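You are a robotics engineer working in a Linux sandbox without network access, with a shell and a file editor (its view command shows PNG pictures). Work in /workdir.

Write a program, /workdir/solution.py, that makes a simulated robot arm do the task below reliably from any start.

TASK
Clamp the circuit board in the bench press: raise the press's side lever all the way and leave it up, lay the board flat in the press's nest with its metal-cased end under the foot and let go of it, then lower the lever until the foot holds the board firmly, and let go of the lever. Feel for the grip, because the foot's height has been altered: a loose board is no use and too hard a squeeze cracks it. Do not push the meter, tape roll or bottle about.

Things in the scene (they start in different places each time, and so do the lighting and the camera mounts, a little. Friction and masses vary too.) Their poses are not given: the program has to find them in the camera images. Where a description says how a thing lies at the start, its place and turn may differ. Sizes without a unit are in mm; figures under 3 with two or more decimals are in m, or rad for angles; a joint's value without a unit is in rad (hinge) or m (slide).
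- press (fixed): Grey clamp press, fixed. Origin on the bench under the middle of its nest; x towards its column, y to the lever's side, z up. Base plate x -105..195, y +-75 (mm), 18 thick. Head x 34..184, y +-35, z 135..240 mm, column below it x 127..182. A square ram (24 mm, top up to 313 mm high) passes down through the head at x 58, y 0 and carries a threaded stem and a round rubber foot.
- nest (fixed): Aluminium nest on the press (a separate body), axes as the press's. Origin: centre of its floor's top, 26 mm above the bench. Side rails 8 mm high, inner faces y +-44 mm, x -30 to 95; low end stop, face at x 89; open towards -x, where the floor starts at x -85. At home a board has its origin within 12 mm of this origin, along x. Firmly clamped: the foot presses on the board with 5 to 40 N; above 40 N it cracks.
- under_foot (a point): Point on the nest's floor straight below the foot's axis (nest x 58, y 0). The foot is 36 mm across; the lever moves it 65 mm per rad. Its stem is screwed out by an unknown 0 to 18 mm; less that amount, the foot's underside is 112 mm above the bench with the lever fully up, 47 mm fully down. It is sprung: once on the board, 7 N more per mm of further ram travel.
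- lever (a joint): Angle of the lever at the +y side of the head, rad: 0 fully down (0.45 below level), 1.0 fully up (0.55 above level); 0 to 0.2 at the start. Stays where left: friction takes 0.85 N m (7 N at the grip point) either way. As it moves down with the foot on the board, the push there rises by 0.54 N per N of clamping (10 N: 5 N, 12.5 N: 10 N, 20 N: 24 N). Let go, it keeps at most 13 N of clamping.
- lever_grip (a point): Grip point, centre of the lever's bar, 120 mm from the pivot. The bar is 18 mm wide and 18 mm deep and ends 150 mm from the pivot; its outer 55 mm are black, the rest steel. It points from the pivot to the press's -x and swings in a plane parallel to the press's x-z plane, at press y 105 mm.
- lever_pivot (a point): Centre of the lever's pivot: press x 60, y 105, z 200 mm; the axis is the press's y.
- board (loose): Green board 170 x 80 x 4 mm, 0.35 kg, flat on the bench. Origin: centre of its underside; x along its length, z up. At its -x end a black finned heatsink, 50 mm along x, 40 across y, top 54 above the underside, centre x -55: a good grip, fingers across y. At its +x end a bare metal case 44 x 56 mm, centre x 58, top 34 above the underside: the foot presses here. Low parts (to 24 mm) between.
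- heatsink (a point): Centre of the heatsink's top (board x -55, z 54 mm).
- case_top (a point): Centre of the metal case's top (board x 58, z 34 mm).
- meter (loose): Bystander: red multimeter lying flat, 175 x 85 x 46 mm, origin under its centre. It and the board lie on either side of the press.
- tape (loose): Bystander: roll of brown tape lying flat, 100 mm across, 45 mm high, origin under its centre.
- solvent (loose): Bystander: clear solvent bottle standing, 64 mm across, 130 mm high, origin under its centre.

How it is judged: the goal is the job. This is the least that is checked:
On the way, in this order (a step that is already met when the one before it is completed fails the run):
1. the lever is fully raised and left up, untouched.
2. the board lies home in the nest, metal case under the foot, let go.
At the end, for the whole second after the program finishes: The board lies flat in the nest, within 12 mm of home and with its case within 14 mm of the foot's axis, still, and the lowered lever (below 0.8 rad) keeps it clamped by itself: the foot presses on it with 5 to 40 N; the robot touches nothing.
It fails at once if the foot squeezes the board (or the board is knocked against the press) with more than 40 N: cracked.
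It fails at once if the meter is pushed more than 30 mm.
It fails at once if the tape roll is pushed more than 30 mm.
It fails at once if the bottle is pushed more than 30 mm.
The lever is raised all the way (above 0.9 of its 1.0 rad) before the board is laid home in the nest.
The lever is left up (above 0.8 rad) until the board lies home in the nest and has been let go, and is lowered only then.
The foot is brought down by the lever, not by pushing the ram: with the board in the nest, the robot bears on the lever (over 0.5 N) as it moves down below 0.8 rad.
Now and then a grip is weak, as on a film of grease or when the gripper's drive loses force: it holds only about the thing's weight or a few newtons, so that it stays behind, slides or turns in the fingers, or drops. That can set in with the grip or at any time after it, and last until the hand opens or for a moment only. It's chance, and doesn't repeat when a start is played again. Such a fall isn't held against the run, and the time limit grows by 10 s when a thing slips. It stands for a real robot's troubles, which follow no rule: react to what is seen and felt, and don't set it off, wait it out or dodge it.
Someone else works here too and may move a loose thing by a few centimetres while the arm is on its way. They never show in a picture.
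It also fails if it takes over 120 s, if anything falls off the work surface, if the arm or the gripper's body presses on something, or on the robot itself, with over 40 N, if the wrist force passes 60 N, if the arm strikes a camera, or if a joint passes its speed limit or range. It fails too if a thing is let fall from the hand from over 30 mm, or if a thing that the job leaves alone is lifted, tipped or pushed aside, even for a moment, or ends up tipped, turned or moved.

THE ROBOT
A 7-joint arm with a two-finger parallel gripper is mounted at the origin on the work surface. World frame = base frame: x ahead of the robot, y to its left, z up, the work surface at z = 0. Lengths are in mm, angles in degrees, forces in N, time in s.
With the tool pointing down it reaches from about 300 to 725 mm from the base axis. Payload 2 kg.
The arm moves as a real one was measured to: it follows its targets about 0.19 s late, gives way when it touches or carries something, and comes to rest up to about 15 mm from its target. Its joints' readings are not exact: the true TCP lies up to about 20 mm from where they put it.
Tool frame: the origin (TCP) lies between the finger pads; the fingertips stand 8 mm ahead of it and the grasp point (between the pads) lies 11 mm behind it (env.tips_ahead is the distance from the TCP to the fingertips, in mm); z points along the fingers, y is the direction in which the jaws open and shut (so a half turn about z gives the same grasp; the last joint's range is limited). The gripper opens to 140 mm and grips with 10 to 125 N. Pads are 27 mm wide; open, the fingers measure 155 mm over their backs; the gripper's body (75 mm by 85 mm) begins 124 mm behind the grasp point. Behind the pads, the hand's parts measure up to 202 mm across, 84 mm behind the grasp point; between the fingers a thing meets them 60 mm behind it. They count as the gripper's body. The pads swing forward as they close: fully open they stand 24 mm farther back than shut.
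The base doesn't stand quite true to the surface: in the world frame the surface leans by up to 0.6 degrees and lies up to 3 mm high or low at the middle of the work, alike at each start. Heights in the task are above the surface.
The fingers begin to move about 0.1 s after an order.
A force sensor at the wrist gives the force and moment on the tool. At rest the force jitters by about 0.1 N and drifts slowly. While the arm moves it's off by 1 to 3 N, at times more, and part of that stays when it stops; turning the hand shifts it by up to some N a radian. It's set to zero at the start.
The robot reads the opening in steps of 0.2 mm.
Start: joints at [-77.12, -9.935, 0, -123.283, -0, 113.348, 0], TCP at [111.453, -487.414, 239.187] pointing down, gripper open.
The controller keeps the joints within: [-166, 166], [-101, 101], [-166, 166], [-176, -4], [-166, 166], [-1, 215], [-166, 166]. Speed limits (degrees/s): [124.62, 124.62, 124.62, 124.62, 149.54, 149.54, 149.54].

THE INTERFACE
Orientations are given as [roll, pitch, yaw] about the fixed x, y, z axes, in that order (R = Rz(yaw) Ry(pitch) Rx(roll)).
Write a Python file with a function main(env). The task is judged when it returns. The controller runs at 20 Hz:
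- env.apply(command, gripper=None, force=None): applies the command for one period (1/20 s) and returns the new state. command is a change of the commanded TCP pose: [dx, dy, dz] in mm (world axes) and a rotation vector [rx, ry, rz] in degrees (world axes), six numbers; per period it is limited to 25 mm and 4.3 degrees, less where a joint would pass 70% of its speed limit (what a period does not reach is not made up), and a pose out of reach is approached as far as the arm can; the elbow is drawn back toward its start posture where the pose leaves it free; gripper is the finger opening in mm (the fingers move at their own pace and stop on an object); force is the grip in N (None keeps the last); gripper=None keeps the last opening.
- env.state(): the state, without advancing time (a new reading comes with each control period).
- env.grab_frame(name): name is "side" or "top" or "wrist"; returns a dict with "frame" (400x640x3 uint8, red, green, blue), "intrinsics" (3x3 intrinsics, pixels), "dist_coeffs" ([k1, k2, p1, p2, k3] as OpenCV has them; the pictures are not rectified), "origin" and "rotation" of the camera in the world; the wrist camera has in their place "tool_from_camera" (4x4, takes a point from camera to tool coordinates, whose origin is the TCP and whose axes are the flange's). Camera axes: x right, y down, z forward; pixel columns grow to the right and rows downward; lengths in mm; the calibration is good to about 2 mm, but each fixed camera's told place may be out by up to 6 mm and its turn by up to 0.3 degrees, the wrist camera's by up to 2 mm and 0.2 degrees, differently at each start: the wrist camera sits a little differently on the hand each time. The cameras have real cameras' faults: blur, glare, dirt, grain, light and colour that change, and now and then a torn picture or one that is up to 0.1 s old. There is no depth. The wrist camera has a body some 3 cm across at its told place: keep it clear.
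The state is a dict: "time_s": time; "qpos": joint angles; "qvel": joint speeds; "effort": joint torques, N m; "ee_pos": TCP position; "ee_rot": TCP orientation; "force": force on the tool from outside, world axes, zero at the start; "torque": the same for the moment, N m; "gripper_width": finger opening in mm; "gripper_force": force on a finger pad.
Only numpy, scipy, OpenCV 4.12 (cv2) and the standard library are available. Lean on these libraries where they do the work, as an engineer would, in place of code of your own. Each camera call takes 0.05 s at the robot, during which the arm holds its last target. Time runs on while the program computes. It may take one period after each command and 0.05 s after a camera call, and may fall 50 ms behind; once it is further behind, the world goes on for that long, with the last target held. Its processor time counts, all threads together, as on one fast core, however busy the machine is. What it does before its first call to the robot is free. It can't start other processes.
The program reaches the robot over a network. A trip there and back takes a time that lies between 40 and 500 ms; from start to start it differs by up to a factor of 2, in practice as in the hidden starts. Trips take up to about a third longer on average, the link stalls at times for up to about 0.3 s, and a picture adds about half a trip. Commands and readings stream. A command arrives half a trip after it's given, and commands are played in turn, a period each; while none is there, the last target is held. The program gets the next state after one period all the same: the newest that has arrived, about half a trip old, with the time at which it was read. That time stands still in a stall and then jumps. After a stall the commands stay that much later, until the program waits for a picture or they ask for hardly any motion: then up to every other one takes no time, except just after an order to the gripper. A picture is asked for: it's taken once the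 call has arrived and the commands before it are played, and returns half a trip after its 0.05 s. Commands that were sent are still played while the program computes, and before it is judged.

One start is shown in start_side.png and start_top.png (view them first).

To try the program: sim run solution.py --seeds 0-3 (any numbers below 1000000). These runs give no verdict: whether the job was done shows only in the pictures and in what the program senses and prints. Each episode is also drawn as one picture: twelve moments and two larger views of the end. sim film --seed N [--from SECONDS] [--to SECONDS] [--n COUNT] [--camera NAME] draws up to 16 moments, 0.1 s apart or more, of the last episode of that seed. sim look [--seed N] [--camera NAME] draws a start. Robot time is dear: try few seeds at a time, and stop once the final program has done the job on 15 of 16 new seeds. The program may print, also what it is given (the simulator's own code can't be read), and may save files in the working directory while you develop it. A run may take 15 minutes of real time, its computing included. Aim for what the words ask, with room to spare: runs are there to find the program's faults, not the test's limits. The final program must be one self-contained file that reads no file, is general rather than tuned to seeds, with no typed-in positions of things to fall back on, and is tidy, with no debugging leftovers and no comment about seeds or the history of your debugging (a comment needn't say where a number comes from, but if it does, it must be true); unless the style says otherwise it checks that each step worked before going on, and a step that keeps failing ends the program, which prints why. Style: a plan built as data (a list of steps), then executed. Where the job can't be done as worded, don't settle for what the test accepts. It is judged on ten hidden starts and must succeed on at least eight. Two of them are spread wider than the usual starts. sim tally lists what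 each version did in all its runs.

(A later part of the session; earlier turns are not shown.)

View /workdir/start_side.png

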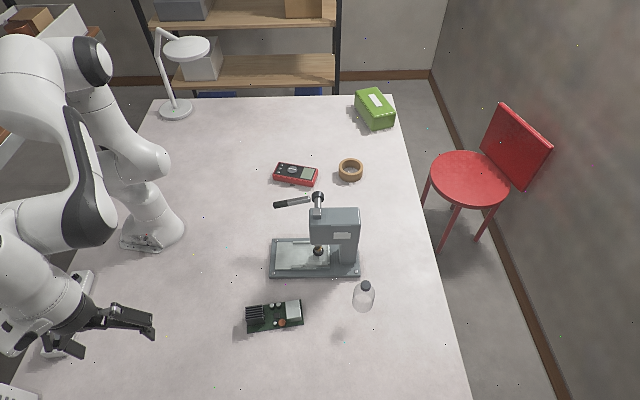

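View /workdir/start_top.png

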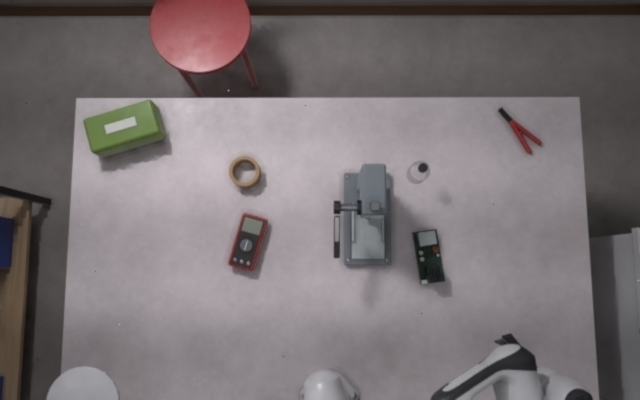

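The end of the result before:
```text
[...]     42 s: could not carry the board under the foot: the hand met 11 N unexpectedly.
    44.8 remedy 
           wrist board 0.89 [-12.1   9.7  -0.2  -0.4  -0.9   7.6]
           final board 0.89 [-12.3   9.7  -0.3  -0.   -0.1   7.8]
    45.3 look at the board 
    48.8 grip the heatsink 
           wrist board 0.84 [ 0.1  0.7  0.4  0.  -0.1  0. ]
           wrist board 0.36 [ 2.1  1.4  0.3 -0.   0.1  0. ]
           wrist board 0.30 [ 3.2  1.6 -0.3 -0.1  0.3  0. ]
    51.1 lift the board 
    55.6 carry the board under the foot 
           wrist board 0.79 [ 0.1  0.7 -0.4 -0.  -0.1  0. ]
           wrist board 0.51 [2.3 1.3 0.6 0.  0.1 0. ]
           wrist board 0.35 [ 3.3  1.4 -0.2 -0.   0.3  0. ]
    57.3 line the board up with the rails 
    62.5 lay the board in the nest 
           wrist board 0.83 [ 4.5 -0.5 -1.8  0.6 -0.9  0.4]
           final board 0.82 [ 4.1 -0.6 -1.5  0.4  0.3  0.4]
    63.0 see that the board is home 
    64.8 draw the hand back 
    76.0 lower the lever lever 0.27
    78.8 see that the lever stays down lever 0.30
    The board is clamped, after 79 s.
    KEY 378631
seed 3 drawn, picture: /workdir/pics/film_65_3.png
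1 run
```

```bash
cd /workdir; python3 - <<'E'
import pickle,numpy as np
r=pickle.load(open('dev/data/run3.pkl','rb'));d={}
for l in r['log']: d[l[0]]=max(d.get(l[0],0),round(float(np.linalg.norm(l[2]['force']-l[3])),1))
print(d)
E
awk 'length>120{print FILENAME": "FNR}' solution.py; sed -n '1,345p' solution.py
```

```bash
cd /workdir; sed -n '345,$p' solution.py
```

```text
{'go to the press': 2.7, 'look at the lever': 4.0, 'grip the lever': 3.2, 'raise the lever': 28.1, 'see that the lever stays up': 3.7, 'look at the nest': 2.6, 'go to the board': 2.6, 'look at the board': 1.6, 'grip the heatsink': 3.0, 'lift the board': 6.8, 'carry the board under the foot': 21.5, 'remedy': 20.7, 'line the board up with the rails': 0.6, 'lay the board in the nest': 8.3, 'draw the hand back': 3.5, 'lower the lever': 16.8, 'see that the lever stays down': 2.4}
solution.py: 772
"""Clamp the circuit board in the bench press.

Things are found by fitting edge models to the pictures: roughly in the fixed cameras, then
in the wrist camera close to where the hand acts, which cancels most of the arm's reading
error. Contacts are made by feel. The job itself is the list PLAN at the end of the file.
Lengths are in mm, forces in N, lever angles in rad and all other angles in degrees.
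"""
from collections import Counter, deque, namedtuple
from contextlib import suppress

import cv2
import numpy as np
from scipy.spatial.transform import Rotation

cv2.setNumThreads(1)
inv, norm = np.linalg.inv, np.linalg.norm


class Fault(Exception):
    """A step did not work and may be tried again."""


# ---------------------------------------------------------------- geometry

def pose(xyz=(0, 0, 0), rpy=(0, 0, 0)):
    T = np.eye(4)
    T[:3, :3] = Rotation.from_euler("xyz", rpy, degrees=True).as_matrix()
    T[:3, 3] = xyz
    return T


def carry(T, points):
    return np.asarray(points, float) @ T[:3, :3].T + T[:3, 3]


def difference(A, B):
    """Shift and rotation vector, in the parent's axes, that take pose A to pose B."""
    turn = Rotation.from_matrix(B[:3, :3] @ A[:3, :3].T).as_rotvec(degrees=True)
    return np.r_[B[:3, 3] - A[:3, 3], turn]


def shifted(T, delta):
    out = T.copy()
    out[:3, :3] = Rotation.from_rotvec(delta[3:], degrees=True).as_matrix() @ T[:3, :3]
    out[:3, 3] += delta[:3]
    return out


def heading(T):
    return np.degrees(np.arctan2(T[1, 0], T[0, 0]))


def levelled(T):
    return pose(T[:3, 3], (0, 0, heading(T)))


def tilt_of(T):
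    return np.degrees(np.arccos(np.clip(T[2, 2], -1, 1)))


def grid(*axes):
    return np.stack(np.meshgrid(*axes, indexing="ij"), -1).reshape(-1, len(axes)).astype(float)


def span(reach, step):
    return np.arange(-(reach // step), reach // step + 1) * float(step)


# ---------------------------------------------------------------- edge models

class Model:
    """A thing's edges, and the boxes that can hide them.

    Each edge sample is three vectors: its place, its direction, and, where the edge is
    rounded, the way from the rounding's axis out to the sharp corner.
    """

    def __init__(self, samples=(), solids=()):
        self.samples = np.reshape(samples, (-1, 3, 3))
        self.solids = list(solids)

    def __add__(self, other):
        return Model(np.r_[self.samples, other.samples], self.solids + other.solids)

    def placed(self, T):
        samples = self.samples @ T[:3, :3].T
        samples[:, 0] += T[:3, 3]
        return Model(samples, [(into @ inv(T), bounds) for into, bounds in self.solids])

    def without_edges(self):
        return Model(solids=self.solids)

    def seen_from(self, eye):
        """Places and directions of the edge samples that show from this point."""
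        seen = np.ones(len(self.samples), bool)
        for into, bounds in self.solids:
            start = carry(into, self.samples[:, 0])
            ray = carry(into, eye) - start + 1e-9
            near, far = (bounds[:, 0] + 0.1 - start) / ray, (bounds[:, 1] - 0.1 - start) / ray
            enter, leave = np.minimum(near, far).max(1), np.maximum(near, far).min(1)
            seen &= ~((enter < leave) & (leave > 0))
        points, tangents, corner = self.samples[seen].transpose(1, 0, 2)
        radius = norm(corner, axis=1, keepdims=True) / np.sqrt(2)
        side = np.cross(tangents, eye - points)
        side /= norm(side, axis=1, keepdims=True)
        lean = (side * corner).sum(1, keepdims=True)
        bulge = np.where(np.abs(lean) > radius, side * np.sign(lean) * radius, corner / np.sqrt(2))
        return points - corner + bulge, tangents


def line(a, b, corner=(0, 0, 0), spacing=5):
    a, b = np.array(a, float), np.array(b, float)
    n = int(norm(b - a) / spacing)
    return Model([(a + (b - a) * (i + 0.5) / n, (b - a) / norm(b - a), corner) for i in range(n)])


def solid(x, y, z):
    return Model(solids=[(np.eye(4), np.array([x, y, z], float))])


def box(x, y, z, rounding=0, top_only=False):
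    model, ends = solid(x, y, z), np.array([x, y, z], float)
    for axis in range(3):
        for a in grid((0, 1), (0, 1), (0, 1)).astype(int):
            b = a + np.eye(3, dtype=int)[axis]
            if a[axis] == 0 and (a[2] or not top_only):
                model += line(ends[range(3), a], ends[range(3), b], rounding * (a + b - 1))
    return model


def disc(x, y, z, radius):
    angles = np.linspace(0, 2 * np.pi, int(2 * radius), endpoint=False)
    return Model([((x + radius * c, y + radius * s, z), (-s, c, 0), (0, 0, 0))
                  for c, s in zip(np.cos(angles), np.sin(angles))])


PRESS = sum((disc(x, y, 22, 6.5) for x, y in grid((-90, 180), (-63, 63))),    # bolts
            box((-105, 195), (-75, 75), (0, 18), 3)                            # base plate
            + box((-85, 95), (-53, 53), (18, 26), top_only=True)               # nest floor
            + box((-30, 95), (44, 53), (26, 34), top_only=True)                # rails
            + box((-30, 95), (-53, -44), (26, 34), top_only=True)
            + box((34, 184), (-35, 35), (135, 240), 6)                         # head
            + box((127, 182), (-35, 35), (18, 135), 3)                         # column
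            + solid((44, 72), (-14, 14), (50, 250)))                           # ram and foot
LEVER = (box((-150, -25), (-9, 9), (-9, 9), 2)
         + line((-95, -7, 9), (-95, 7, 9), spacing=2)                          # black meets steel
         + solid((-20, 20), (-12, 12), (-20, 20)))
ROUND_PARTS = [(-5, 26.6, 24, 8), (15.2, 26.6, 24, 8), (-1, -27.4, 20, 6), (18.8, -25.4, 13.5, 11.4)]
BOARD = sum((disc(*part) for part in ROUND_PARTS),
            box((-85, 85), (-40, 40), (0, 4), top_only=True)
            + box((36, 80), (-28, 28), (4, 34), top_only=True)                 # metal case
            + solid((-80, -30), (-20, 20), (4, 54)))                           # heatsink


def lever_frame(angle):
    """In the press's frame: origin at the pivot, the bar along -x, its upper face towards +z."""
    return pose((60, 105, 200), (0, np.degrees(angle - 0.45), 0))


# ---------------------------------------------------------------- vision

# Outline of the fingers in the wrist picture, with a margin, at openings of 40, 90 and 140 mm.
FINGER_OPENINGS = (40, 90, 140)
FINGER_OUTLINES = np.array([
    [(125, 400), (248, 254), (292, 234), (306, 208), (338, 208), (340, 262), (360, 322), (388, 345), (398, 364),
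     (424, 364), (420, 330), (412, 300), (388, 258), (388, 208), (417, 208), (452, 243), (502, 248), (640, 355)],
    [(100, 400), (175, 262), (228, 240), (262, 212), (292, 212), (292, 270), (296, 322), (338, 335), (372, 364),
     (478, 364), (480, 330), (478, 305), (434, 264), (434, 212), (464, 212), (520, 250), (578, 258), (640, 310)],
    [(55, 400), (85, 278), (150, 250), (212, 218), (245, 218), (247, 282), (236, 308), (292, 336), (352, 366),
     (490, 366), (520, 345), (555, 318), (486, 270), (486, 218), (520, 218), (592, 262), (620, 268), (640, 275)]])
DIRECTIONS = 12
LEVER_ANGLES = np.arange(-0.04, 1.07, 0.02)

Fit = namedtuple("Fit", "pose support")         # support: share of the model's edges found in the picture


def best(fits):
    return max(fits, key=lambda fit: fit.support)


class View:
    """One undistorted picture and the pose of the camera that took it."""

    def __init__(self, shot, camera, opening=None):
        self.K, self.camera = np.array(shot["intrinsics"]), camera
        self.rgb = cv2.undistort(shot["frame"], self.K, np.array(shot["dist_coeffs"]))
        self.clear = np.zeros(self.rgb.shape[:2], np.uint8)
        self.clear[6:-6, 6:-6] = 1
        if opening is not None:
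            share = [np.interp(opening, FINGER_OPENINGS, one) for one in np.eye(3)]
            fingers = np.r_[np.tensordot(share, FINGER_OUTLINES, 1), [(640, 400)]]
            cv2.fillPoly(self.clear, [fingers.astype(np.int32)], 0)
        smooth = cv2.GaussianBlur(self.rgb.astype(np.float32), (0, 0), 0.9)
        level = cv2.blur(smooth.mean(2), (11, 11)) + 0.15 * smooth.mean() + 2
        self.gx = cv2.Sobel(smooth, -1, 1, 0) / (8 * level[..., None])
        self.gy = cv2.Sobel(smooth, -1, 0, 1) / (8 * level[..., None])
        self.faint = 0.015 + 2 * float(np.median(np.abs(self.gy[::4, ::4])))
        self._maps = None

    def edge_maps(self):
        """How much each pixel looks like an edge, from 0 to 1, for each direction of its normal."""
        if self._maps is None:
            xx, yy, xy = (cv2.transform(a * b, np.full((1, 3), 1 / 3)) for a, b in
                          ((self.gx, self.gx), (self.gy, self.gy), (self.gx, self.gy)))
            size = np.sqrt(xx + yy) + 1e-6
            cos2, sin2 = (xx - yy) / size ** 2, 2 * xy / size ** 2
            size = size / (size + 2 * self.faint) * self.clear
            maps = []
            for a in np.arange(DIRECTIONS) * 2 * np.pi / DIRECTIONS:
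                match = np.maximum(cos2 * float(np.cos(a)) + sin2 * float(np.sin(a)), 0)
                maps.append(size * match * match * match)
            self._maps = np.array(maps, np.float32)
        return self._maps

    def project(self, points):
        h = carry(inv(self.camera), points) @ self.K.T
        return h[..., :2] / np.maximum(h[..., 2:], 1)

    def pixel(self, uv):
        rows, columns = self.clear.shape
        return (np.clip(uv[..., 1] + 0.5, 0, rows - 1).astype(np.int32),
                np.clip(uv[..., 0] + 0.5, 0, columns - 1).astype(np.int32))

    def edges(self, model, T):
        """The model's unhidden edge points at pose T: in the world, in the picture, and their normals."""
        points, tangents = model.seen_from(carry(inv(T), self.camera[:3, 3]))
        world = carry(T, points)
        uv = self.project(world)
        along = self.project(carry(T, points + tangents)) - uv
        length = norm(along, axis=1)
        keep = length > 0.4 * np.median(length)
        return world[keep], uv[keep], (along[:, ::-1] * (-1, 1))[keep] / length[keep, None]

    def scores(self, model, T, shifts=np.zeros((1, 3)), points=120):
        """How well the model matches the picture at pose T, for each of the shifts."""
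        world, _, normals = self.edges(model, T)
        pick = np.linspace(0, len(world) - 1, min(points, len(world))).astype(int)
        direction = np.arctan2(normals[pick, 1], normals[pick, 0]) * DIRECTIONS / np.pi
        direction = np.round(direction).astype(int) % DIRECTIONS
        h = (carry(inv(self.camera), world[pick]) @ self.K.T).astype(np.float32)
        h = h + (shifts @ self.camera[:3, :3] @ self.K.T).astype(np.float32)[:, None]
        row, column = self.pixel(h[..., :2] / np.maximum(h[..., 2:], 1))
        shown = np.maximum(self.clear[row, column].sum(1), 0.6 * len(pick))
        return self.edge_maps()[direction, row, column].sum(1) / shown

    def search(self, model, poses, shifts):
        """The best shift for each of the poses, as (score, pose), best first."""
        found = []
        for T in poses:
            score = self.scores(model, T, shifts)
            found.append((score.max(), pose(shifts[score.argmax()]) @ T))
        return sorted(found, key=lambda item: -item[0])

    def matches(self, model, T, reach):
        """For each edge point: how far along its normal the picture's edge lies, and how clear that is.

        None if too little of the model is in view.
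        """
        world, uv, normals = self.edges(model, T)
        keep = self.clear[self.pixel(uv)] > 0
        if keep.sum() < 12:
            return None
        world, uv, normals = world[keep], uv[keep], normals[keep]
        steps = span(reach + 0.5, 0.5)
        at = (uv[:, None] + steps[:, None] * normals[:, None]).astype(np.float32)
        gx, gy = (cv2.remap(g, at, None, cv2.INTER_CUBIC) for g in (self.gx, self.gy))
        nx, ny = normals[:, 0, None, None], normals[:, 1, None, None]
        across, along = norm(gx * nx + gy * ny, axis=2), norm(gx * ny - gy * nx, axis=2)
        left, mid, right = across[:, :-2], across[:, 1:-1], across[:, 2:]
        size = np.maximum(mid - along[:, 1:-1], 0) * (mid >= left) * (mid > right)
        clarity = size ** 2 / (size ** 2 + 3 * self.faint ** 2)
        peak = np.arange(len(uv)), (np.sqrt(size) * np.exp(-(steps[1:-1] / reach) ** 2)).argmax(1)
        between = 0.25 * (left - right)[peak] / np.minimum((left - 2 * mid + right)[peak], -1e-9)
        return world, normals, steps[1:-1][peak[1]] + np.clip(between, -0.25, 0.25), clarity[peak]

    def refine(self, model, T, prior, sigma, reaches=(5, 4, 3, 3, 2, 2)):
        """Robust Gauss-Newton fit from T, held to the prior pose by sigma (mm, degrees; its own axes)."""
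        leash = np.kron(np.eye(2), prior[:3, :3].T) / np.array(sigma, float)[:, None]
        for reach in reaches:
            found = self.matches(model, T, reach)
            if found is None:
                return Fit(T, 0.0)
            world, normals, offset, clarity = found
            uv = self.project(world)
            slope = np.stack([((self.project(world + axis) - uv) * normals).sum(1) for axis in np.eye(3)], 1)
            J = np.c_[slope, np.radians(np.cross(world - T[:3, 3], slope))]
            step, pull = np.zeros(6), leash.T @ leash
            for _ in range(4):
                weight = 0.15 * clarity / (1 + ((offset - J @ step) / (0.3 * reach)) ** 2)
                step = np.linalg.solve(J.T * weight @ J + pull, J.T * weight @ offset + pull @ difference(T, prior))
            T = shifted(T, step)
        return Fit(T, float(clarity @ (np.abs(offset - J @ step) < 1.2) / max(len(clarity), 50)))

    def locate(self, model, guess, reach, turn, sigma):
        """Fit the model within reach (mm) and turn (degrees) of the guess."""
        pixel = norm(guess[:3, 3] - self.camera[:3, 3]) / self.K[0, 0]
        across = span(reach, 2 * pixel)
        turned = [guess @ pose(rpy=(0, 0, a)) for a in span(turn, 2.5)]
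        found = self.search(model, turned, grid(across, across, [0]))
        return best(self.refine(model, T, guess, sigma) for _, T in found[:3])

    def locate_press(self, guess, reach, turn, sigma):
        """Locate the empty press.

        Few edges run across it and shadows mimic them, so the fit is also tried shifted along it,
        preferring one in which the nest's floor is brighter than the plate before it.
        """
        def merit(fit):
            plate, floor = (self.rgb[self.pixel(self.project(carry(fit.pose, grid([x], span(45, 5), [26]))))].mean()
                            for x in (-87, -83))
            return fit.support + 0.4 * (floor - plate) / (floor + plate + 1)

        first = self.locate(PRESS, guess, reach, turn, sigma)
        return max((self.refine(PRESS, first.pose @ pose((x, 0, 0)), guess, sigma) for x in span(12, 3)), key=merit)

    def lever_scores(self, press, play):
        """How well the lever matches at each of LEVER_ANGLES, if the press may be off by play (mm)."""
        shifts = grid(*[(-play, 0, play)] * 3)
        return np.array([self.scores(LEVER, press @ lever_frame(a), shifts).max() for a in LEVER_ANGLES])

    def sweep(self, model, x, y, yaws):
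        """The best fit of a thing standing on the bench within the ranges x and y."""
        shifts = grid(span(np.ptp(x) / 2, 6), span(np.ptp(y) / 2, 6), [0])
        found = self.search(model, [pose((np.mean(x), np.mean(y), 0), (0, 0, a)) for a in yaws], shifts)
        return best(self.refine(model, T, T, (9, 9, 1, 0.2, 0.2, 4)) for _, T in found[:3])


# ---------------------------------------------------------------- the arm

PERIOD = 0.05
LAG = 10                                        # periods from a command to the reading that shows it


class Arm:
    """Guarded motion. Free moves are open loop; servo() takes out what friction and load leave."""

    def __init__(self, env):
        self.env = env
        self.state = env.state()
        self.command = self.pose
        self.under_way = deque([np.zeros(6)], LAG)
        self.repeats = 0                        # periods for which no new reading has come
        self.forces = deque([np.zeros(3)], 3)
        self.zero = np.zeros(3)
        self.holding = self.least_grip = None   # least opening and pad force while something is held
```

```text
        self.holding = self.least_grip = None   # least opening and pad force while something is held

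    @property
    def pose(self):
        return pose(self.state["ee_pos"], self.state["ee_rot"])

    @property
    def time(self):
        return self.state["time_s"]

    @property
    def opening(self):
        return self.state["gripper_width"]

    @property
    def force(self):
        return np.mean(self.forces, 0) - self.zero

    def tare(self):
        self.zero = np.mean(self.forces, 0)

    def step(self, delta=(0,) * 6, limit=None, opening=None, grip=None):
        """One control period. A guarded one waits out a stall of the link, so as not to move blind."""
        delta, before = np.array(delta, float), self.time
        self.command = shifted(self.command, delta)
        self.under_way.append(delta)
        self.state = self.env.apply(delta, opening, grip)
        self.repeats = self.repeats + 1 if self.time == before else 0
        while limit and self.repeats > 1 and self.time == before:
            self.state = self.env.apply(np.zeros(6))
        self.forces.append(np.array(self.state["force"]))
        if self.holding and self.opening < self.holding:
            self.holding = self.least_grip = None
            raise Fault("the grip was lost")
        if self.least_grip and self.state["gripper_force"] < self.least_grip:
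            self.least_grip = None
            raise Fault("the grip has gone weak")
        if limit and norm(self.force) > limit:
            message = f"the hand met {norm(self.force):.0f} N unexpectedly"
            self.relax()
            raise Fault(message)

    def relax(self):
        """Take the strain off by bringing the target back to where the hand is."""
        back = difference(self.command, self.pose)
        n = int(max(norm(back[:3]) / 8, norm(back[3:]) / 2)) + 1
        for _ in range(n):
            self.step(back / n)

    def rest(self, least=0.55, most=1.5):
        """Wait until the commands have been played and the hand is still."""
        start, recent = self.time, deque([self.pose], 4)
        while True:
            self.step()
            recent.append(self.pose)
            waited = self.time - start
            if waited > most or (waited > least and norm(difference(recent[0], recent[-1])[:3]) < 0.7):
                return

    def move(self, *waypoints, speed=220, limit=20, opening=None):
        """Pass through the waypoints with rounded corners. Returns before the arm has caught up."""
        self.tare()
        steps, last = [], self.command
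        for T in waypoints:
            delta = difference(last, T)
            n = int(max(norm(delta[:3]) / speed, norm(delta[3:]) / 50) / PERIOD) + 1
            steps += [delta / n] * n
            last = T
        for delta in np.apply_along_axis(np.convolve, 0, np.array(steps), np.ones(7) / 7)[:-1]:
            self.step(delta, limit, opening)
            opening = None
        self.step(difference(self.command, last), limit)

    def servo(self, goal, tolerance, speed=30, limit=12, until=None, patience=2.5, point=(0, 0, 0)):
        """Steer the measured pose to the goal; stops early, returning True, once until() holds.

        The tolerance (mm, degrees) is along the goal's axes, at the given point of the tool.
        Commands still under way are counted as done, which keeps the lag from causing overshoot.
        """
        axes, at = np.kron(np.eye(2), goal[:3, :3]), pose(point)
        seconds = patience + norm(difference(self.pose, goal)[:3]) / speed
        for _ in range(int(seconds / PERIOD)):
            if until and until():
                return True
            error, coming = (difference(T @ at, goal @ at) @ axes
                             for T in (self.pose, shifted(self.pose, sum(self.under_way))))
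            if np.all(np.maximum(np.abs(error), np.abs(coming)) < tolerance):
                break
            delta = axes @ np.clip(3 * coming, -speed, speed) * PERIOD
            self.step(difference(self.command, shifted(self.command @ at, delta) @ inv(at)), limit)
        return False

    def jaws(self, opening, grip=None):
        """Order an opening and wait until the fingers have stopped."""
        self.holding = self.least_grip = None
        self.step(opening=opening, grip=grip)
        start, recent = self.time, deque([self.opening], 4)
        while self.time < start + 2.5 and abs(self.opening - opening) > 2:
            self.step()
            recent.append(self.opening)
            if self.time > start + 0.55 and np.ptp(recent) < 0.3:
                break

    def grasp(self, width, grip):
        """Close gently on a thing of this width, then tighten."""
        for opening in np.arange(width + 16, width - 6, -2.0):
            self.step(opening=opening, grip=20)
        self.jaws(0, grip)
        if abs(self.opening - width) > 5:
            raise Fault(f"the fingers closed to {self.opening:.0f} mm, not {width}")
        self.holding, self.least_grip = width - 6, grip / 4

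    def release(self, opening):
        """Ease the fingers apart first: snapping them open kicks the thing aside."""
        self.holding, self.least_grip, width = None, None, self.opening
        for extra in np.arange(-2, 8, 0.8):
            self.step(opening=max(width + extra, 0), grip=10)
        self.jaws(opening, 30)

    def view(self, name):
        shot = self.env.grab_frame(name)
        self.state = self.env.state()
        self.under_way.extend([np.zeros(6)] * LAG)
        if name == "wrist":
            return View(shot, self.pose @ shot["tool_from_camera"], self.opening)
        return View(shot, pose(shot["origin"], shot["rotation"]))


# ---------------------------------------------------------------- the job

def hand(xyz, tilt=0):
    """Tool pose pointing down, jaws across y, the fingertips swung towards +x by tilt."""
    return pose(xyz, (180, -tilt, 0))


# In the press's frame.
LOOKOUT = hand((-130, 70, 315), 20)             # shows the nest, the head and the lever
NEST_VIEW = hand((-50, -15, 100))               # shows both rails; the open hand clears the lever
LANE = -140                                     # x at which the hand can pass the lever sideways
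NEST_FLOOR = 26
HOME = pose((-5, 0, NEST_FLOOR))                # the board, a little short of the end stop
ABOVE_HOME = pose((0, 0, 20)) @ HOME            # midway between touching the rails and the foot
OVER_RAILS = pose((0, 0, 11)) @ HOME
CARRY_HEIGHT = 52
# In the board's frame.
HEATSINK_GRIP = hand((-53, 0, 30))
HELD_BIAS = pose((0, -0.9, 0))                  # half hidden by the fingers, it is seen a little off to +y
HOVER = pose((0, 0, 62)) @ HEATSINK_GRIP        # fingertips well above the heatsink
# In the tool's frame: the middle of the stretch of board that lies between the rails.
RAILS_MIDDLE = (82, 0, 30)
# Height, roll and pitch at which a dropped board may lie: on the bench, the nest, or across an edge.
WAYS_OF_LYING = [(0, 0, 0), (28, 0, 0), (14, 18, 0), (14, -18, 0), (16, 0, -12), (22, 12, -8), (22, -12, -8)]

BOARD_OPENING = 80
SAG = pose((0, 0, 10))                          # the arm gives about this much under the board's weight
LEVER_RADIUS = 120
LEVER_TILT = 15
LEVER_FRICTION = 7
CLAMPING_PUSH = 8.5                             # push beyond the friction; clamps with at least 15 N


def on_lever(angle, height, tool_point):
    """Press frame: the hand with tool_point at this height over the lever's grip point."""
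    return hand(carry(lever_frame(angle), (-LEVER_RADIUS, 0, height)), LEVER_TILT) @ inv(pose(tool_point))


def gripping_lever(angle):
    return on_lever(angle, 0, (0, 0, -18))


def pushing_lever(angle):
    return on_lever(angle, 9, (-13, 0, 8))      # the near edge of the shut fingertips on the bar's top


def angle_at(pose_at, tool):
    """The lever angle at which pose_at(angle) comes closest to the tool's pose."""
    centre = (pose_at(0)[:3, 3] + pose_at(np.pi)[:3, 3]) / 2
    (x0, _, z0), (x, _, z) = pose_at(0)[:3, 3] - centre, tool[:3, 3] - centre
    return np.arctan2(z, -x) - np.arctan2(z0, -x0)


def off_centre(board):
    """How far a board at this pose in the press's frame strays from the middle of the rails."""
    return np.abs(carry(board, [(-30, 0, 0), (85, 0, 0)])[:, 1]).max()


class Job:
    """The steps of the plan and what they know. Poses are where the arm's own readings put them."""

    def __init__(self, env):
        self.arm = Arm(env)
        self.press_top = self.press_side = None     # the press as the fixed cameras have it
        self.press = self.nest = None               # the press from the lookout, and from over the nest
        self.lever = None
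        self.board_start = None                     # the board at the start, in the press's frame
        self.board = None                           # where it was last seen or let go
        self.gripped = self.held = None             # the board in the tool's frame: at first, and now
        self.safe_spot = None                       # where the hand last held it over free bench
        self.aim = 0.0                              # sideways correction, learnt if the board lands on a rail
        self.on_floor = False                       # it was last laid down as low as the nest's floor
        self.home = False

    def look(self, camera, find, least, what):
        """Take pictures until find(view) gives a fit with enough support."""
        for _ in range(3):
            view = self.arm.view(camera)
            fit = find(view)
            if fit.support >= least:
                return view, fit
        raise Fault(f"{what} is not seen in the {camera} camera (support {fit.support:.2f})")

    def in_lane(self, T, z=None, x=LANE):
        """T drawn back, if need be, to where the hand can pass the press and its lever."""
        local = inv(self.press) @ T
        local[0, 3] = min(local[0, 3], x)
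        if z is not None:
            local[2, 3] = z
        return self.press @ local

    def board_from_top(self):
        _, fit = self.look("top", lambda v: v.sweep(BOARD, (300, 760), (-540, 540), span(72, 6)), 0.58, "the board")
        return inv(self.press_top) @ fit.pose

    def survey(self):
        """Find the press and the board in the fixed cameras, while the arm is out of their way."""
        model = PRESS + LEVER.placed(lever_frame(0.1))
        _, top = self.look("top", lambda v: v.sweep(model, (400, 780), (-280, 280), span(40, 4)), 0.38, "the press")
        _, side = self.look(
            "side", lambda v: v.locate(PRESS, top.pose, 24, 2.5, (15, 15, 3, 0.3, 0.3, 2)), 0.38, "the press")
        self.press_top, self.press_side, self.press = top.pose, side.pose, levelled(top.pose)
        self.board_start = self.board_from_top()

    def reach_lookout(self):
        x, y = self.arm.pose[:2, 3]
        halfway = pose(rpy=(0, 0, np.degrees(np.arctan2(y, x)) / 2)) @ hand((430, 0, 340))
        self.arm.move(halfway, self.press @ LOOKOUT, speed=280)

    # ----- the lever

    def lever_angle(self, wrist, press):
        score = wrist.lever_scores(press, 2) + self.arm.view("side").lever_scores(self.press_side, 1)
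        return LEVER_ANGLES[score.argmax()]

    def sight_lever(self):
        """Measure the press and the lever's angle from the lookout."""
        self.arm.move(self.press @ LOOKOUT, opening=140)
        self.arm.rest()
        if self.home:                               # the board covers the nest: keep the earlier measurement
            self.lever = self.lever_angle(self.arm.view("wrist"), self.press)
            return
        guess, sigma = levelled(self.press), (30, 30, 12, 0.7, 0.7, 3)
        wrist, fit = self.look("wrist", lambda v: v.locate_press(guess, 40, 2.5, sigma), 0.33, "the press")
        self.lever = self.lever_angle(wrist, fit.pose)
        self.press = wrist.refine(PRESS + LEVER.placed(lever_frame(self.lever)), fit.pose, guess, sigma).pose

    def swing(self, pose_at, direction, speed, limit):
        """Drive the lever up (+1) or down (-1), yielding its angle and the push on it each period.

        The arm is soft, so its target runs ahead of the hand along the tangent to the lever's arc.
        speed() is the pace of that target.
        """
        arm = self.arm
        start = angle_at(pose_at, inv(self.press) @ arm.pose)
        offset, travel = difference(self.press @ pose_at(start), arm.command), 0
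        while True:
            angle = angle_at(pose_at, inv(self.press) @ arm.pose)
            tangent = direction * (self.press @ lever_frame(angle))[:3, 2]
            yield angle, -arm.force @ tangent
            travel += speed() * PERIOD
            lead = travel - direction * (angle - start) * LEVER_RADIUS
            if lead > 150:
                raise Fault("the lever does not follow the hand")
            target = pose(lead * tangent) @ shifted(self.press @ pose_at(angle), offset)
            arm.step(difference(arm.command, target), limit)

    def grip_lever(self):
        arm, grip = self.arm, self.press @ gripping_lever(self.lever)
        arm.move(grip @ pose((0, 0, -50)), speed=180, opening=60)
        arm.servo(grip, (4, 2.5, 4, 2, 2.5, 2), speed=60)
        arm.tare()
        arm.grasp(18, 25)

    def raise_lever(self):
        """Swing the lever up until its stop is felt. The bar turns between the pads on the way."""
        running = [2 * LEVER_FRICTION]
        for angle, push in self.swing(gripping_lever, +1, lambda: 45, limit=35):
            if self.lever + 0.1 < angle < 0.85:
                running.append(push)
            if angle > 1.25 or (angle > 0.9 and push > np.median(running) + 5):
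                break
        self.lever = 1.0
        self.arm.rest(0.2, 0.2)
        self.leave_lever()

    def leave_lever(self):
        self.arm.holding = self.arm.least_grip = None
        self.arm.relax()
        self.arm.jaws(60)
        self.arm.move(self.arm.command @ pose((0, 0, -55)), speed=140, limit=35)

    def check_lever_up(self):
        self.sight_lever()
        if not self.lever_is_up():
            raise Fault(f"the lever stands at only {self.lever:.2f} rad")

    def lower_lever(self):
        """Push the lever down with the shut fingertips until the foot is felt to clamp."""
        arm, start = self.arm, self.press @ pushing_lever(min(self.lever, 1) + 0.13)
        arm.move(self.press @ hand((LANE, 70, 325), LEVER_TILT), pose((0, 0, 25)) @ start, opening=0)
        arm.servo(start, (4, 1.5, 5, 2, 2.5, 2), speed=50)
        arm.rest(0.3)
        arm.tare()
        running, pushes, speed = [LEVER_FRICTION], deque([0], 8), 0
        for angle, push in self.swing(pushing_lever, -1, lambda: speed, limit=26):
            if 0.56 < angle < 0.8 and push > 2:     # the foot cannot be on the board yet
                running.append(push)
            pushes.append(push)
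            friction = np.median(running)
            if angle < 0.62 and min(pushes) > friction + CLAMPING_PUSH:
                break
            if angle < self.lever - 0.2 and max(pushes) < 2:
                raise Fault("the fingertips are not on the lever")
            if angle < 0.02:
                raise Fault("the foot meets nothing")
            speed = 35 if angle > 0.72 else np.interp(push - friction, (1.5, 4), (16, 7))
            if angle < 0.62 and push > friction + CLAMPING_PUSH:
                speed = 0
        self.lever = angle
        arm.move(self.press @ pushing_lever(angle + 0.35), speed=80, limit=40)

    def back_off_lever(self):
        self.leave_lever()
        self.sight_lever()

    def check_clamped(self):
        clamped_at = self.lever
        self.sight_lever()
        if self.lever > min(clamped_at + 0.15, 0.56):
            raise Fault(f"the lever stands at {self.lever:.2f} rad, too high to clamp")

    # ----- the board

    def find_board(self):
        """Start from the survey. If the board has been lost since, search around there, then the whole bench."""
        if self.board is None:
            self.board = levelled(self.press @ self.board_start)
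            return
        view, (x, y, _) = self.arm.view("wrist"), self.board[:3, 3]
        poses = [pose((x, y, self.press[2, 3] + z), (roll, pitch, heading(self.board) + turn))
                 for z, roll, pitch in WAYS_OF_LYING for turn in span(36, 4)]
        found = view.search(BOARD, poses, grid(span(75, 3), span(75, 3), [0]))
        fit = best(view.refine(BOARD, T, T, (9, 9, 9, 8, 8, 5)) for _, T in found[:12])
        self.board = fit.pose if fit.support > 0.58 else levelled(self.press @ self.board_from_top())

    def step_aside(self):
        """Uncover what the arm hid from the top camera."""
        self.arm.move(self.press @ pose((0, -260, 0)) @ LOOKOUT)
        self.arm.rest()

    def sight_nest(self):
        """Measure the nest with the hand empty, from nearly where the board will be laid."""
        arm, spot = self.arm, self.press @ NEST_VIEW
        arm.move(self.in_lane(arm.command), self.in_lane(spot, 130), spot, opening=140)
        arm.rest(0.8)
        _, fit = self.look(
            "wrist", lambda v: v.locate_press(self.press, 14, 0, (7, 7, 5, 0.5, 0.5, 0.7)), 0.33, "the nest")
        self.nest = fit.pose

    def reach_board(self):
        """Come in low from the robot's side, which keeps the wide part of the hand under the lever."""
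        arm, hover = self.arm, self.board @ HOVER
        arm.move(self.in_lane(arm.command), self.in_lane(hover, 130), self.in_lane(hover), hover,
                 opening=BOARD_OPENING)
        arm.rest()

    def fit_lying_board(self, view):
        """The board is taken to lie flat unless it fits clearly better tilted."""
        free = view.locate(BOARD, self.board, 56, 15, (30, 30, 12, 6, 6, 10))
        level = levelled(free.pose)
        if tilt_of(self.board) < 5:
            level[2, 3] = self.board[2, 3]
        flat = best(view.refine(BOARD, T, level, (30, 30, 6, 0.6, 0.6, 10)) for T in (free.pose, level))
        return free if tilt_of(free.pose) > 5 and free.support > flat.support + 0.08 else flat

    def sight_board(self):
        """Measure the board from just over its heatsink, following it if it has been moved."""
        for _ in range(3):
            view, fit = self.look("wrist", self.fit_lying_board, 0.52, "the board")
            self.board = fit.pose
            error = difference(self.arm.pose, self.board @ HOVER)
            if norm(error[:2]) < 16 and norm(error[3:]) < 8:
                self.home = self.lies_home(view)
                return
            self.arm.move(self.board @ HOVER, speed=100)
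            self.arm.rest()
        raise Fault("the hand does not come to rest over the heatsink")

    def nest_beside(self, view, board):
        """The nest in a picture that the board half fills: the earlier measurement, trimmed if it shows well."""
        model = PRESS + BOARD.without_edges().placed(inv(self.nest) @ board)
        fit = view.refine(model, self.nest, self.nest, (1.5, 1, 1.5, 0.15, 0.15, 0.2), reaches=(3, 2, 2))
        return fit.pose if fit.support > 0.45 else self.nest

    def lies_home(self, view):
        """Close to a rail counts only if the board was felt to go down between the two."""
        if norm((inv(self.nest) @ self.board)[:2, 3]) > 35:
            return False
        board = inv(self.nest_beside(view, self.board)) @ self.board
        return -10 < board[0, 3] < 5 and off_centre(board) < (4.8 if self.on_floor else 3.2) and tilt_of(board) < 3

    def grip_board(self):
        arm, grip = self.arm, self.board @ HEATSINK_GRIP
        arm.tare()
        arm.servo(grip, (3, 2, 3, 1.2, 1.5, 1.2), speed=45, limit=10)
        arm.grasp(38, 70)
        self.held = inv(arm.pose) @ self.board
        self.held[1, 3] = 0                         # the jaws centre the heatsink and square it up
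        self.held[:3, :3] = hand((0, 0, 0), np.degrees(np.arcsin(self.held[0, 2])))[:3, :3]
        self.gripped, self.safe_spot, self.on_floor = self.held, None, False

    def carrying(self, board):
        return board @ inv(self.held)

    def check_hold(self):
        """See that the board has neither slid nor drooped in the fingers. Returns the view."""
        guess, sigma = self.arm.pose @ self.gripped, (4, 3, 2, 0.3, 1.5, 0.3)
        view, fit = self.look("wrist", lambda v: v.locate(BOARD, guess, 8, 0, sigma), 0.5, "the held board")
        drooped = best(view.locate(BOARD, guess @ HEATSINK_GRIP @ pose(rpy=(0, -a, 0)) @ inv(HEATSINK_GRIP), 8, 0, sigma)
                       for a in (7, 12))
        held = inv(self.arm.pose) @ fit.pose
        slip = difference(self.gripped, held)
        if norm(slip[:3]) > 10 or norm(slip[3:]) > 4 or drooped.support > fit.support + 0.08:
            raise Fault("the board has slipped in the fingers")
        self.held = held @ HELD_BIAS
        return view

    def over_nest(self):
        x, y, _ = (inv(self.press) @ self.arm.pose)[:3, 3]
        return x > LANE + 20 and abs(y) < 40

    def lift_board(self):
        up = levelled(self.arm.pose @ self.held)
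        up[2, 3] = self.nest[2, 3] + (ABOVE_HOME[2, 3] if self.over_nest() else CARRY_HEIGHT)
        self.arm.move(SAG @ self.arm.command, SAG @ self.carrying(up), speed=80)
        self.arm.rest()
        self.check_hold()

    def carry_board(self):
        """Draw the board back from the bystanders, bring it before the nest and slide it under the foot."""
        arm = self.arm
        entry = self.in_lane(self.carrying(self.nest @ pose((0, 0, CARRY_HEIGHT))))
        y = (inv(self.press) @ arm.pose)[1, 3]
        if abs(y) > 120:
            back = min(LANE, 380 - norm(self.press[:2, 3]))
            beside = self.in_lane(entry @ pose((0, -np.sign(y) * 140, 0)), x=back)
            self.safe_spot = SAG @ beside
            arm.move(self.in_lane(arm.command, x=back), self.safe_spot, speed=150, limit=14)
            arm.rest()
            self.check_hold()
        if not self.over_nest():
            arm.move(SAG @ entry, speed=90, limit=10)
            before = self.carrying(self.nest @ pose((-70, 0, 0)) @ ABOVE_HOME)
            arm.servo(before, (15, 5, 3.5, 2, 1.5, 2), limit=10)
        self.safe_spot = None
        arm.servo(self.carrying(self.nest @ ABOVE_HOME), (8, 3, 5, 2, 2, 2), speed=55, limit=9)

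    def align_board(self):
        """Line the board up just over the rails, both seen in the same picture, and note where to lay it.

        Coming down first takes up the joints' friction, which would swing the board aside later.
        """
        arm, aim = self.arm, pose((0, self.aim, 0))
        nest = self.nest @ aim
        for _ in range(4):
            arm.servo(self.carrying(nest @ OVER_RAILS), (3, 0.8, 2, 1.2, 1.2, 0.7), speed=20, point=RAILS_MIDDLE)
            arm.rest(0.2)
            view = self.check_hold()
            nest = self.nest_beside(view, arm.pose @ self.held) @ aim
            if off_centre(inv(nest) @ arm.pose @ self.held) < 1.8:
                self.board = nest @ HOME
                return
        raise Fault("the board cannot be lined up with the rails")

    def lower_board(self, board, speed):
        """Lower the held board towards this pose until it is felt to lie on something, and ease off."""
        arm = self.arm
        arm.tare()
        felt = arm.servo(self.carrying(board @ pose((0, 0, -25))), 1, speed=speed, limit=22,
                         until=lambda: arm.force[2] > 4.5, point=RAILS_MIDDLE)
        arm.step((0, 0, 0.3 * speed, 0, 0, 0))
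        return felt

    def let_go(self):
        """Open the fingers and rise to look at the board."""
        self.arm.release(BOARD_OPENING)
        self.arm.move(self.board @ HOVER, speed=100)
        self.arm.rest()

    def lay_board(self):
        if not self.lower_board(self.board, speed=9):
            raise Fault("the nest's floor is not felt")
        self.on_floor = (inv(self.board) @ self.arm.pose @ self.held)[2, 3] < 4
        self.let_go()

    def check_home(self):
        self.sight_board()
        if not self.home:
            stray = carry(inv(self.nest) @ self.board, (30, 0, 0))[1]
            self.aim = np.clip(self.aim - 0.4 * stray, -2.5, 2.5)
            raise Fault("the board does not lie flat at home")

    def withdraw(self):
        arm = self.arm
        arm.move(pose((0, 0, 15)) @ arm.command, self.in_lane(arm.command, 150), self.in_lane(arm.command, 300),
                 opening=BOARD_OPENING)

    def abandon_grip(self):
        """Let go and draw back to the lookout, to search for the board afresh."""
        self.arm.jaws(BOARD_OPENING)
        self.arm.move(self.board @ HOVER, speed=100, limit=35)
        self.withdraw()
        self.arm.move(self.press @ LOOKOUT, opening=140)
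        self.arm.rest()

    def set_down(self):
        """After a slip, a drop or a bump: put the board down if it is still held, and rise to look at it."""
        arm = self.arm
        arm.least_grip = None
        with suppress(Fault):                       # if it drops on the way, it is down all the same
            if arm.holding:
                if self.safe_spot is not None and 20 < abs((inv(self.press) @ arm.pose)[1, 3]) < 125:
                    arm.move(self.safe_spot, speed=80, limit=14)
                arm.step(grip=10)                   # a drooping board can then turn back level
                arm.rest()
                self.lower_board(self.lying_under(arm.pose), speed=30)
        self.board = self.lying_under(arm.pose)
        self.let_go()

    def lying_under(self, tool):
        """The board as it would lie if put straight down from the hand at this pose."""
        board = levelled(tool @ self.held)
        x, y, _ = (inv(self.press) @ board)[:3, 3]
        board[2, 3] = self.nest[2, 3] + (NEST_FLOOR if x > -100 and abs(y) < 60 else 0)
        return board

    # ----- conditions for leaving a step out

    def lever_is_up(self):
        return self.lever > 0.93

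    def knows_nest(self):
        return self.nest is not None

    def is_home(self):
        return self.home


# ---------------------------------------------------------------- the plan

# A step is left out if unless(job) holds. After a Fault its remedy is run and the plan is taken up
# again at the step named by resume, or else at the same step.
Step = namedtuple("Step", "name action remedy resume unless", defaults=(None, None, None))

PLAN = [
    Step("find the press and the board", Job.survey),
    Step("go to the press", Job.reach_lookout),
    Step("look at the lever", Job.sight_lever),
    Step("grip the lever", Job.grip_lever, Job.back_off_lever, unless=Job.lever_is_up),
    Step("raise the lever", Job.raise_lever, Job.back_off_lever, "grip the lever", Job.lever_is_up),
    Step("see that the lever stays up", Job.check_lever_up, resume="grip the lever"),
    Step("find the board", Job.find_board, Job.step_aside),
    Step("look at the nest", Job.sight_nest, unless=Job.knows_nest),
    Step("go to the board", Job.reach_board, Job.abandon_grip, "find the board"),
    Step("look at the board", Job.sight_board, Job.abandon_grip, "find the board"),
    Step("grip the heatsink", Job.grip_board, Job.let_go, "look at the board", Job.is_home),
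    Step("lift the board", Job.lift_board, Job.set_down, "look at the board", Job.is_home),
    Step("carry the board under the foot", Job.carry_board, Job.set_down, "look at the board", Job.is_home),
    Step("line the board up with the rails", Job.align_board, Job.set_down, "look at the board", Job.is_home),
    Step("lay the board in the nest", Job.lay_board, Job.set_down, "look at the board", Job.is_home),
    Step("see that the board is home", Job.check_home, None, "look at the board", Job.is_home),
    Step("draw the hand back", Job.withdraw),
    Step("lower the lever", Job.lower_lever, Job.back_off_lever),
    Step("see that the lever stays down", Job.check_clamped, resume="lower the lever"),
]
TRIES = 4


def main(env):
    job, names, faults = Job(env), [step.name for step in PLAN], Counter()
    index = 0
    while index < len(PLAN):
        step = PLAN[index]
        try:
            if not (step.unless and step.unless(job)):
                step.action(job)
            index += 1
        except Fault as fault:
            faults[step.name] += 1
            print(f"{job.arm.time:.0f} s: could not {step.name}: {fault}.")
            try:
                if step.remedy:
                    step.remedy(job)
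            except Fault as second:
                print(f"{job.arm.time:.0f} s: while recovering: {second}.")
            if faults[step.name] == TRIES:
                print(f"Giving up: could not {step.name} in {TRIES} tries.")
                return
            index = names.index(step.resume or step.name)
    print(f"The board is clamped, after {job.arm.time:.0f} s.")
```

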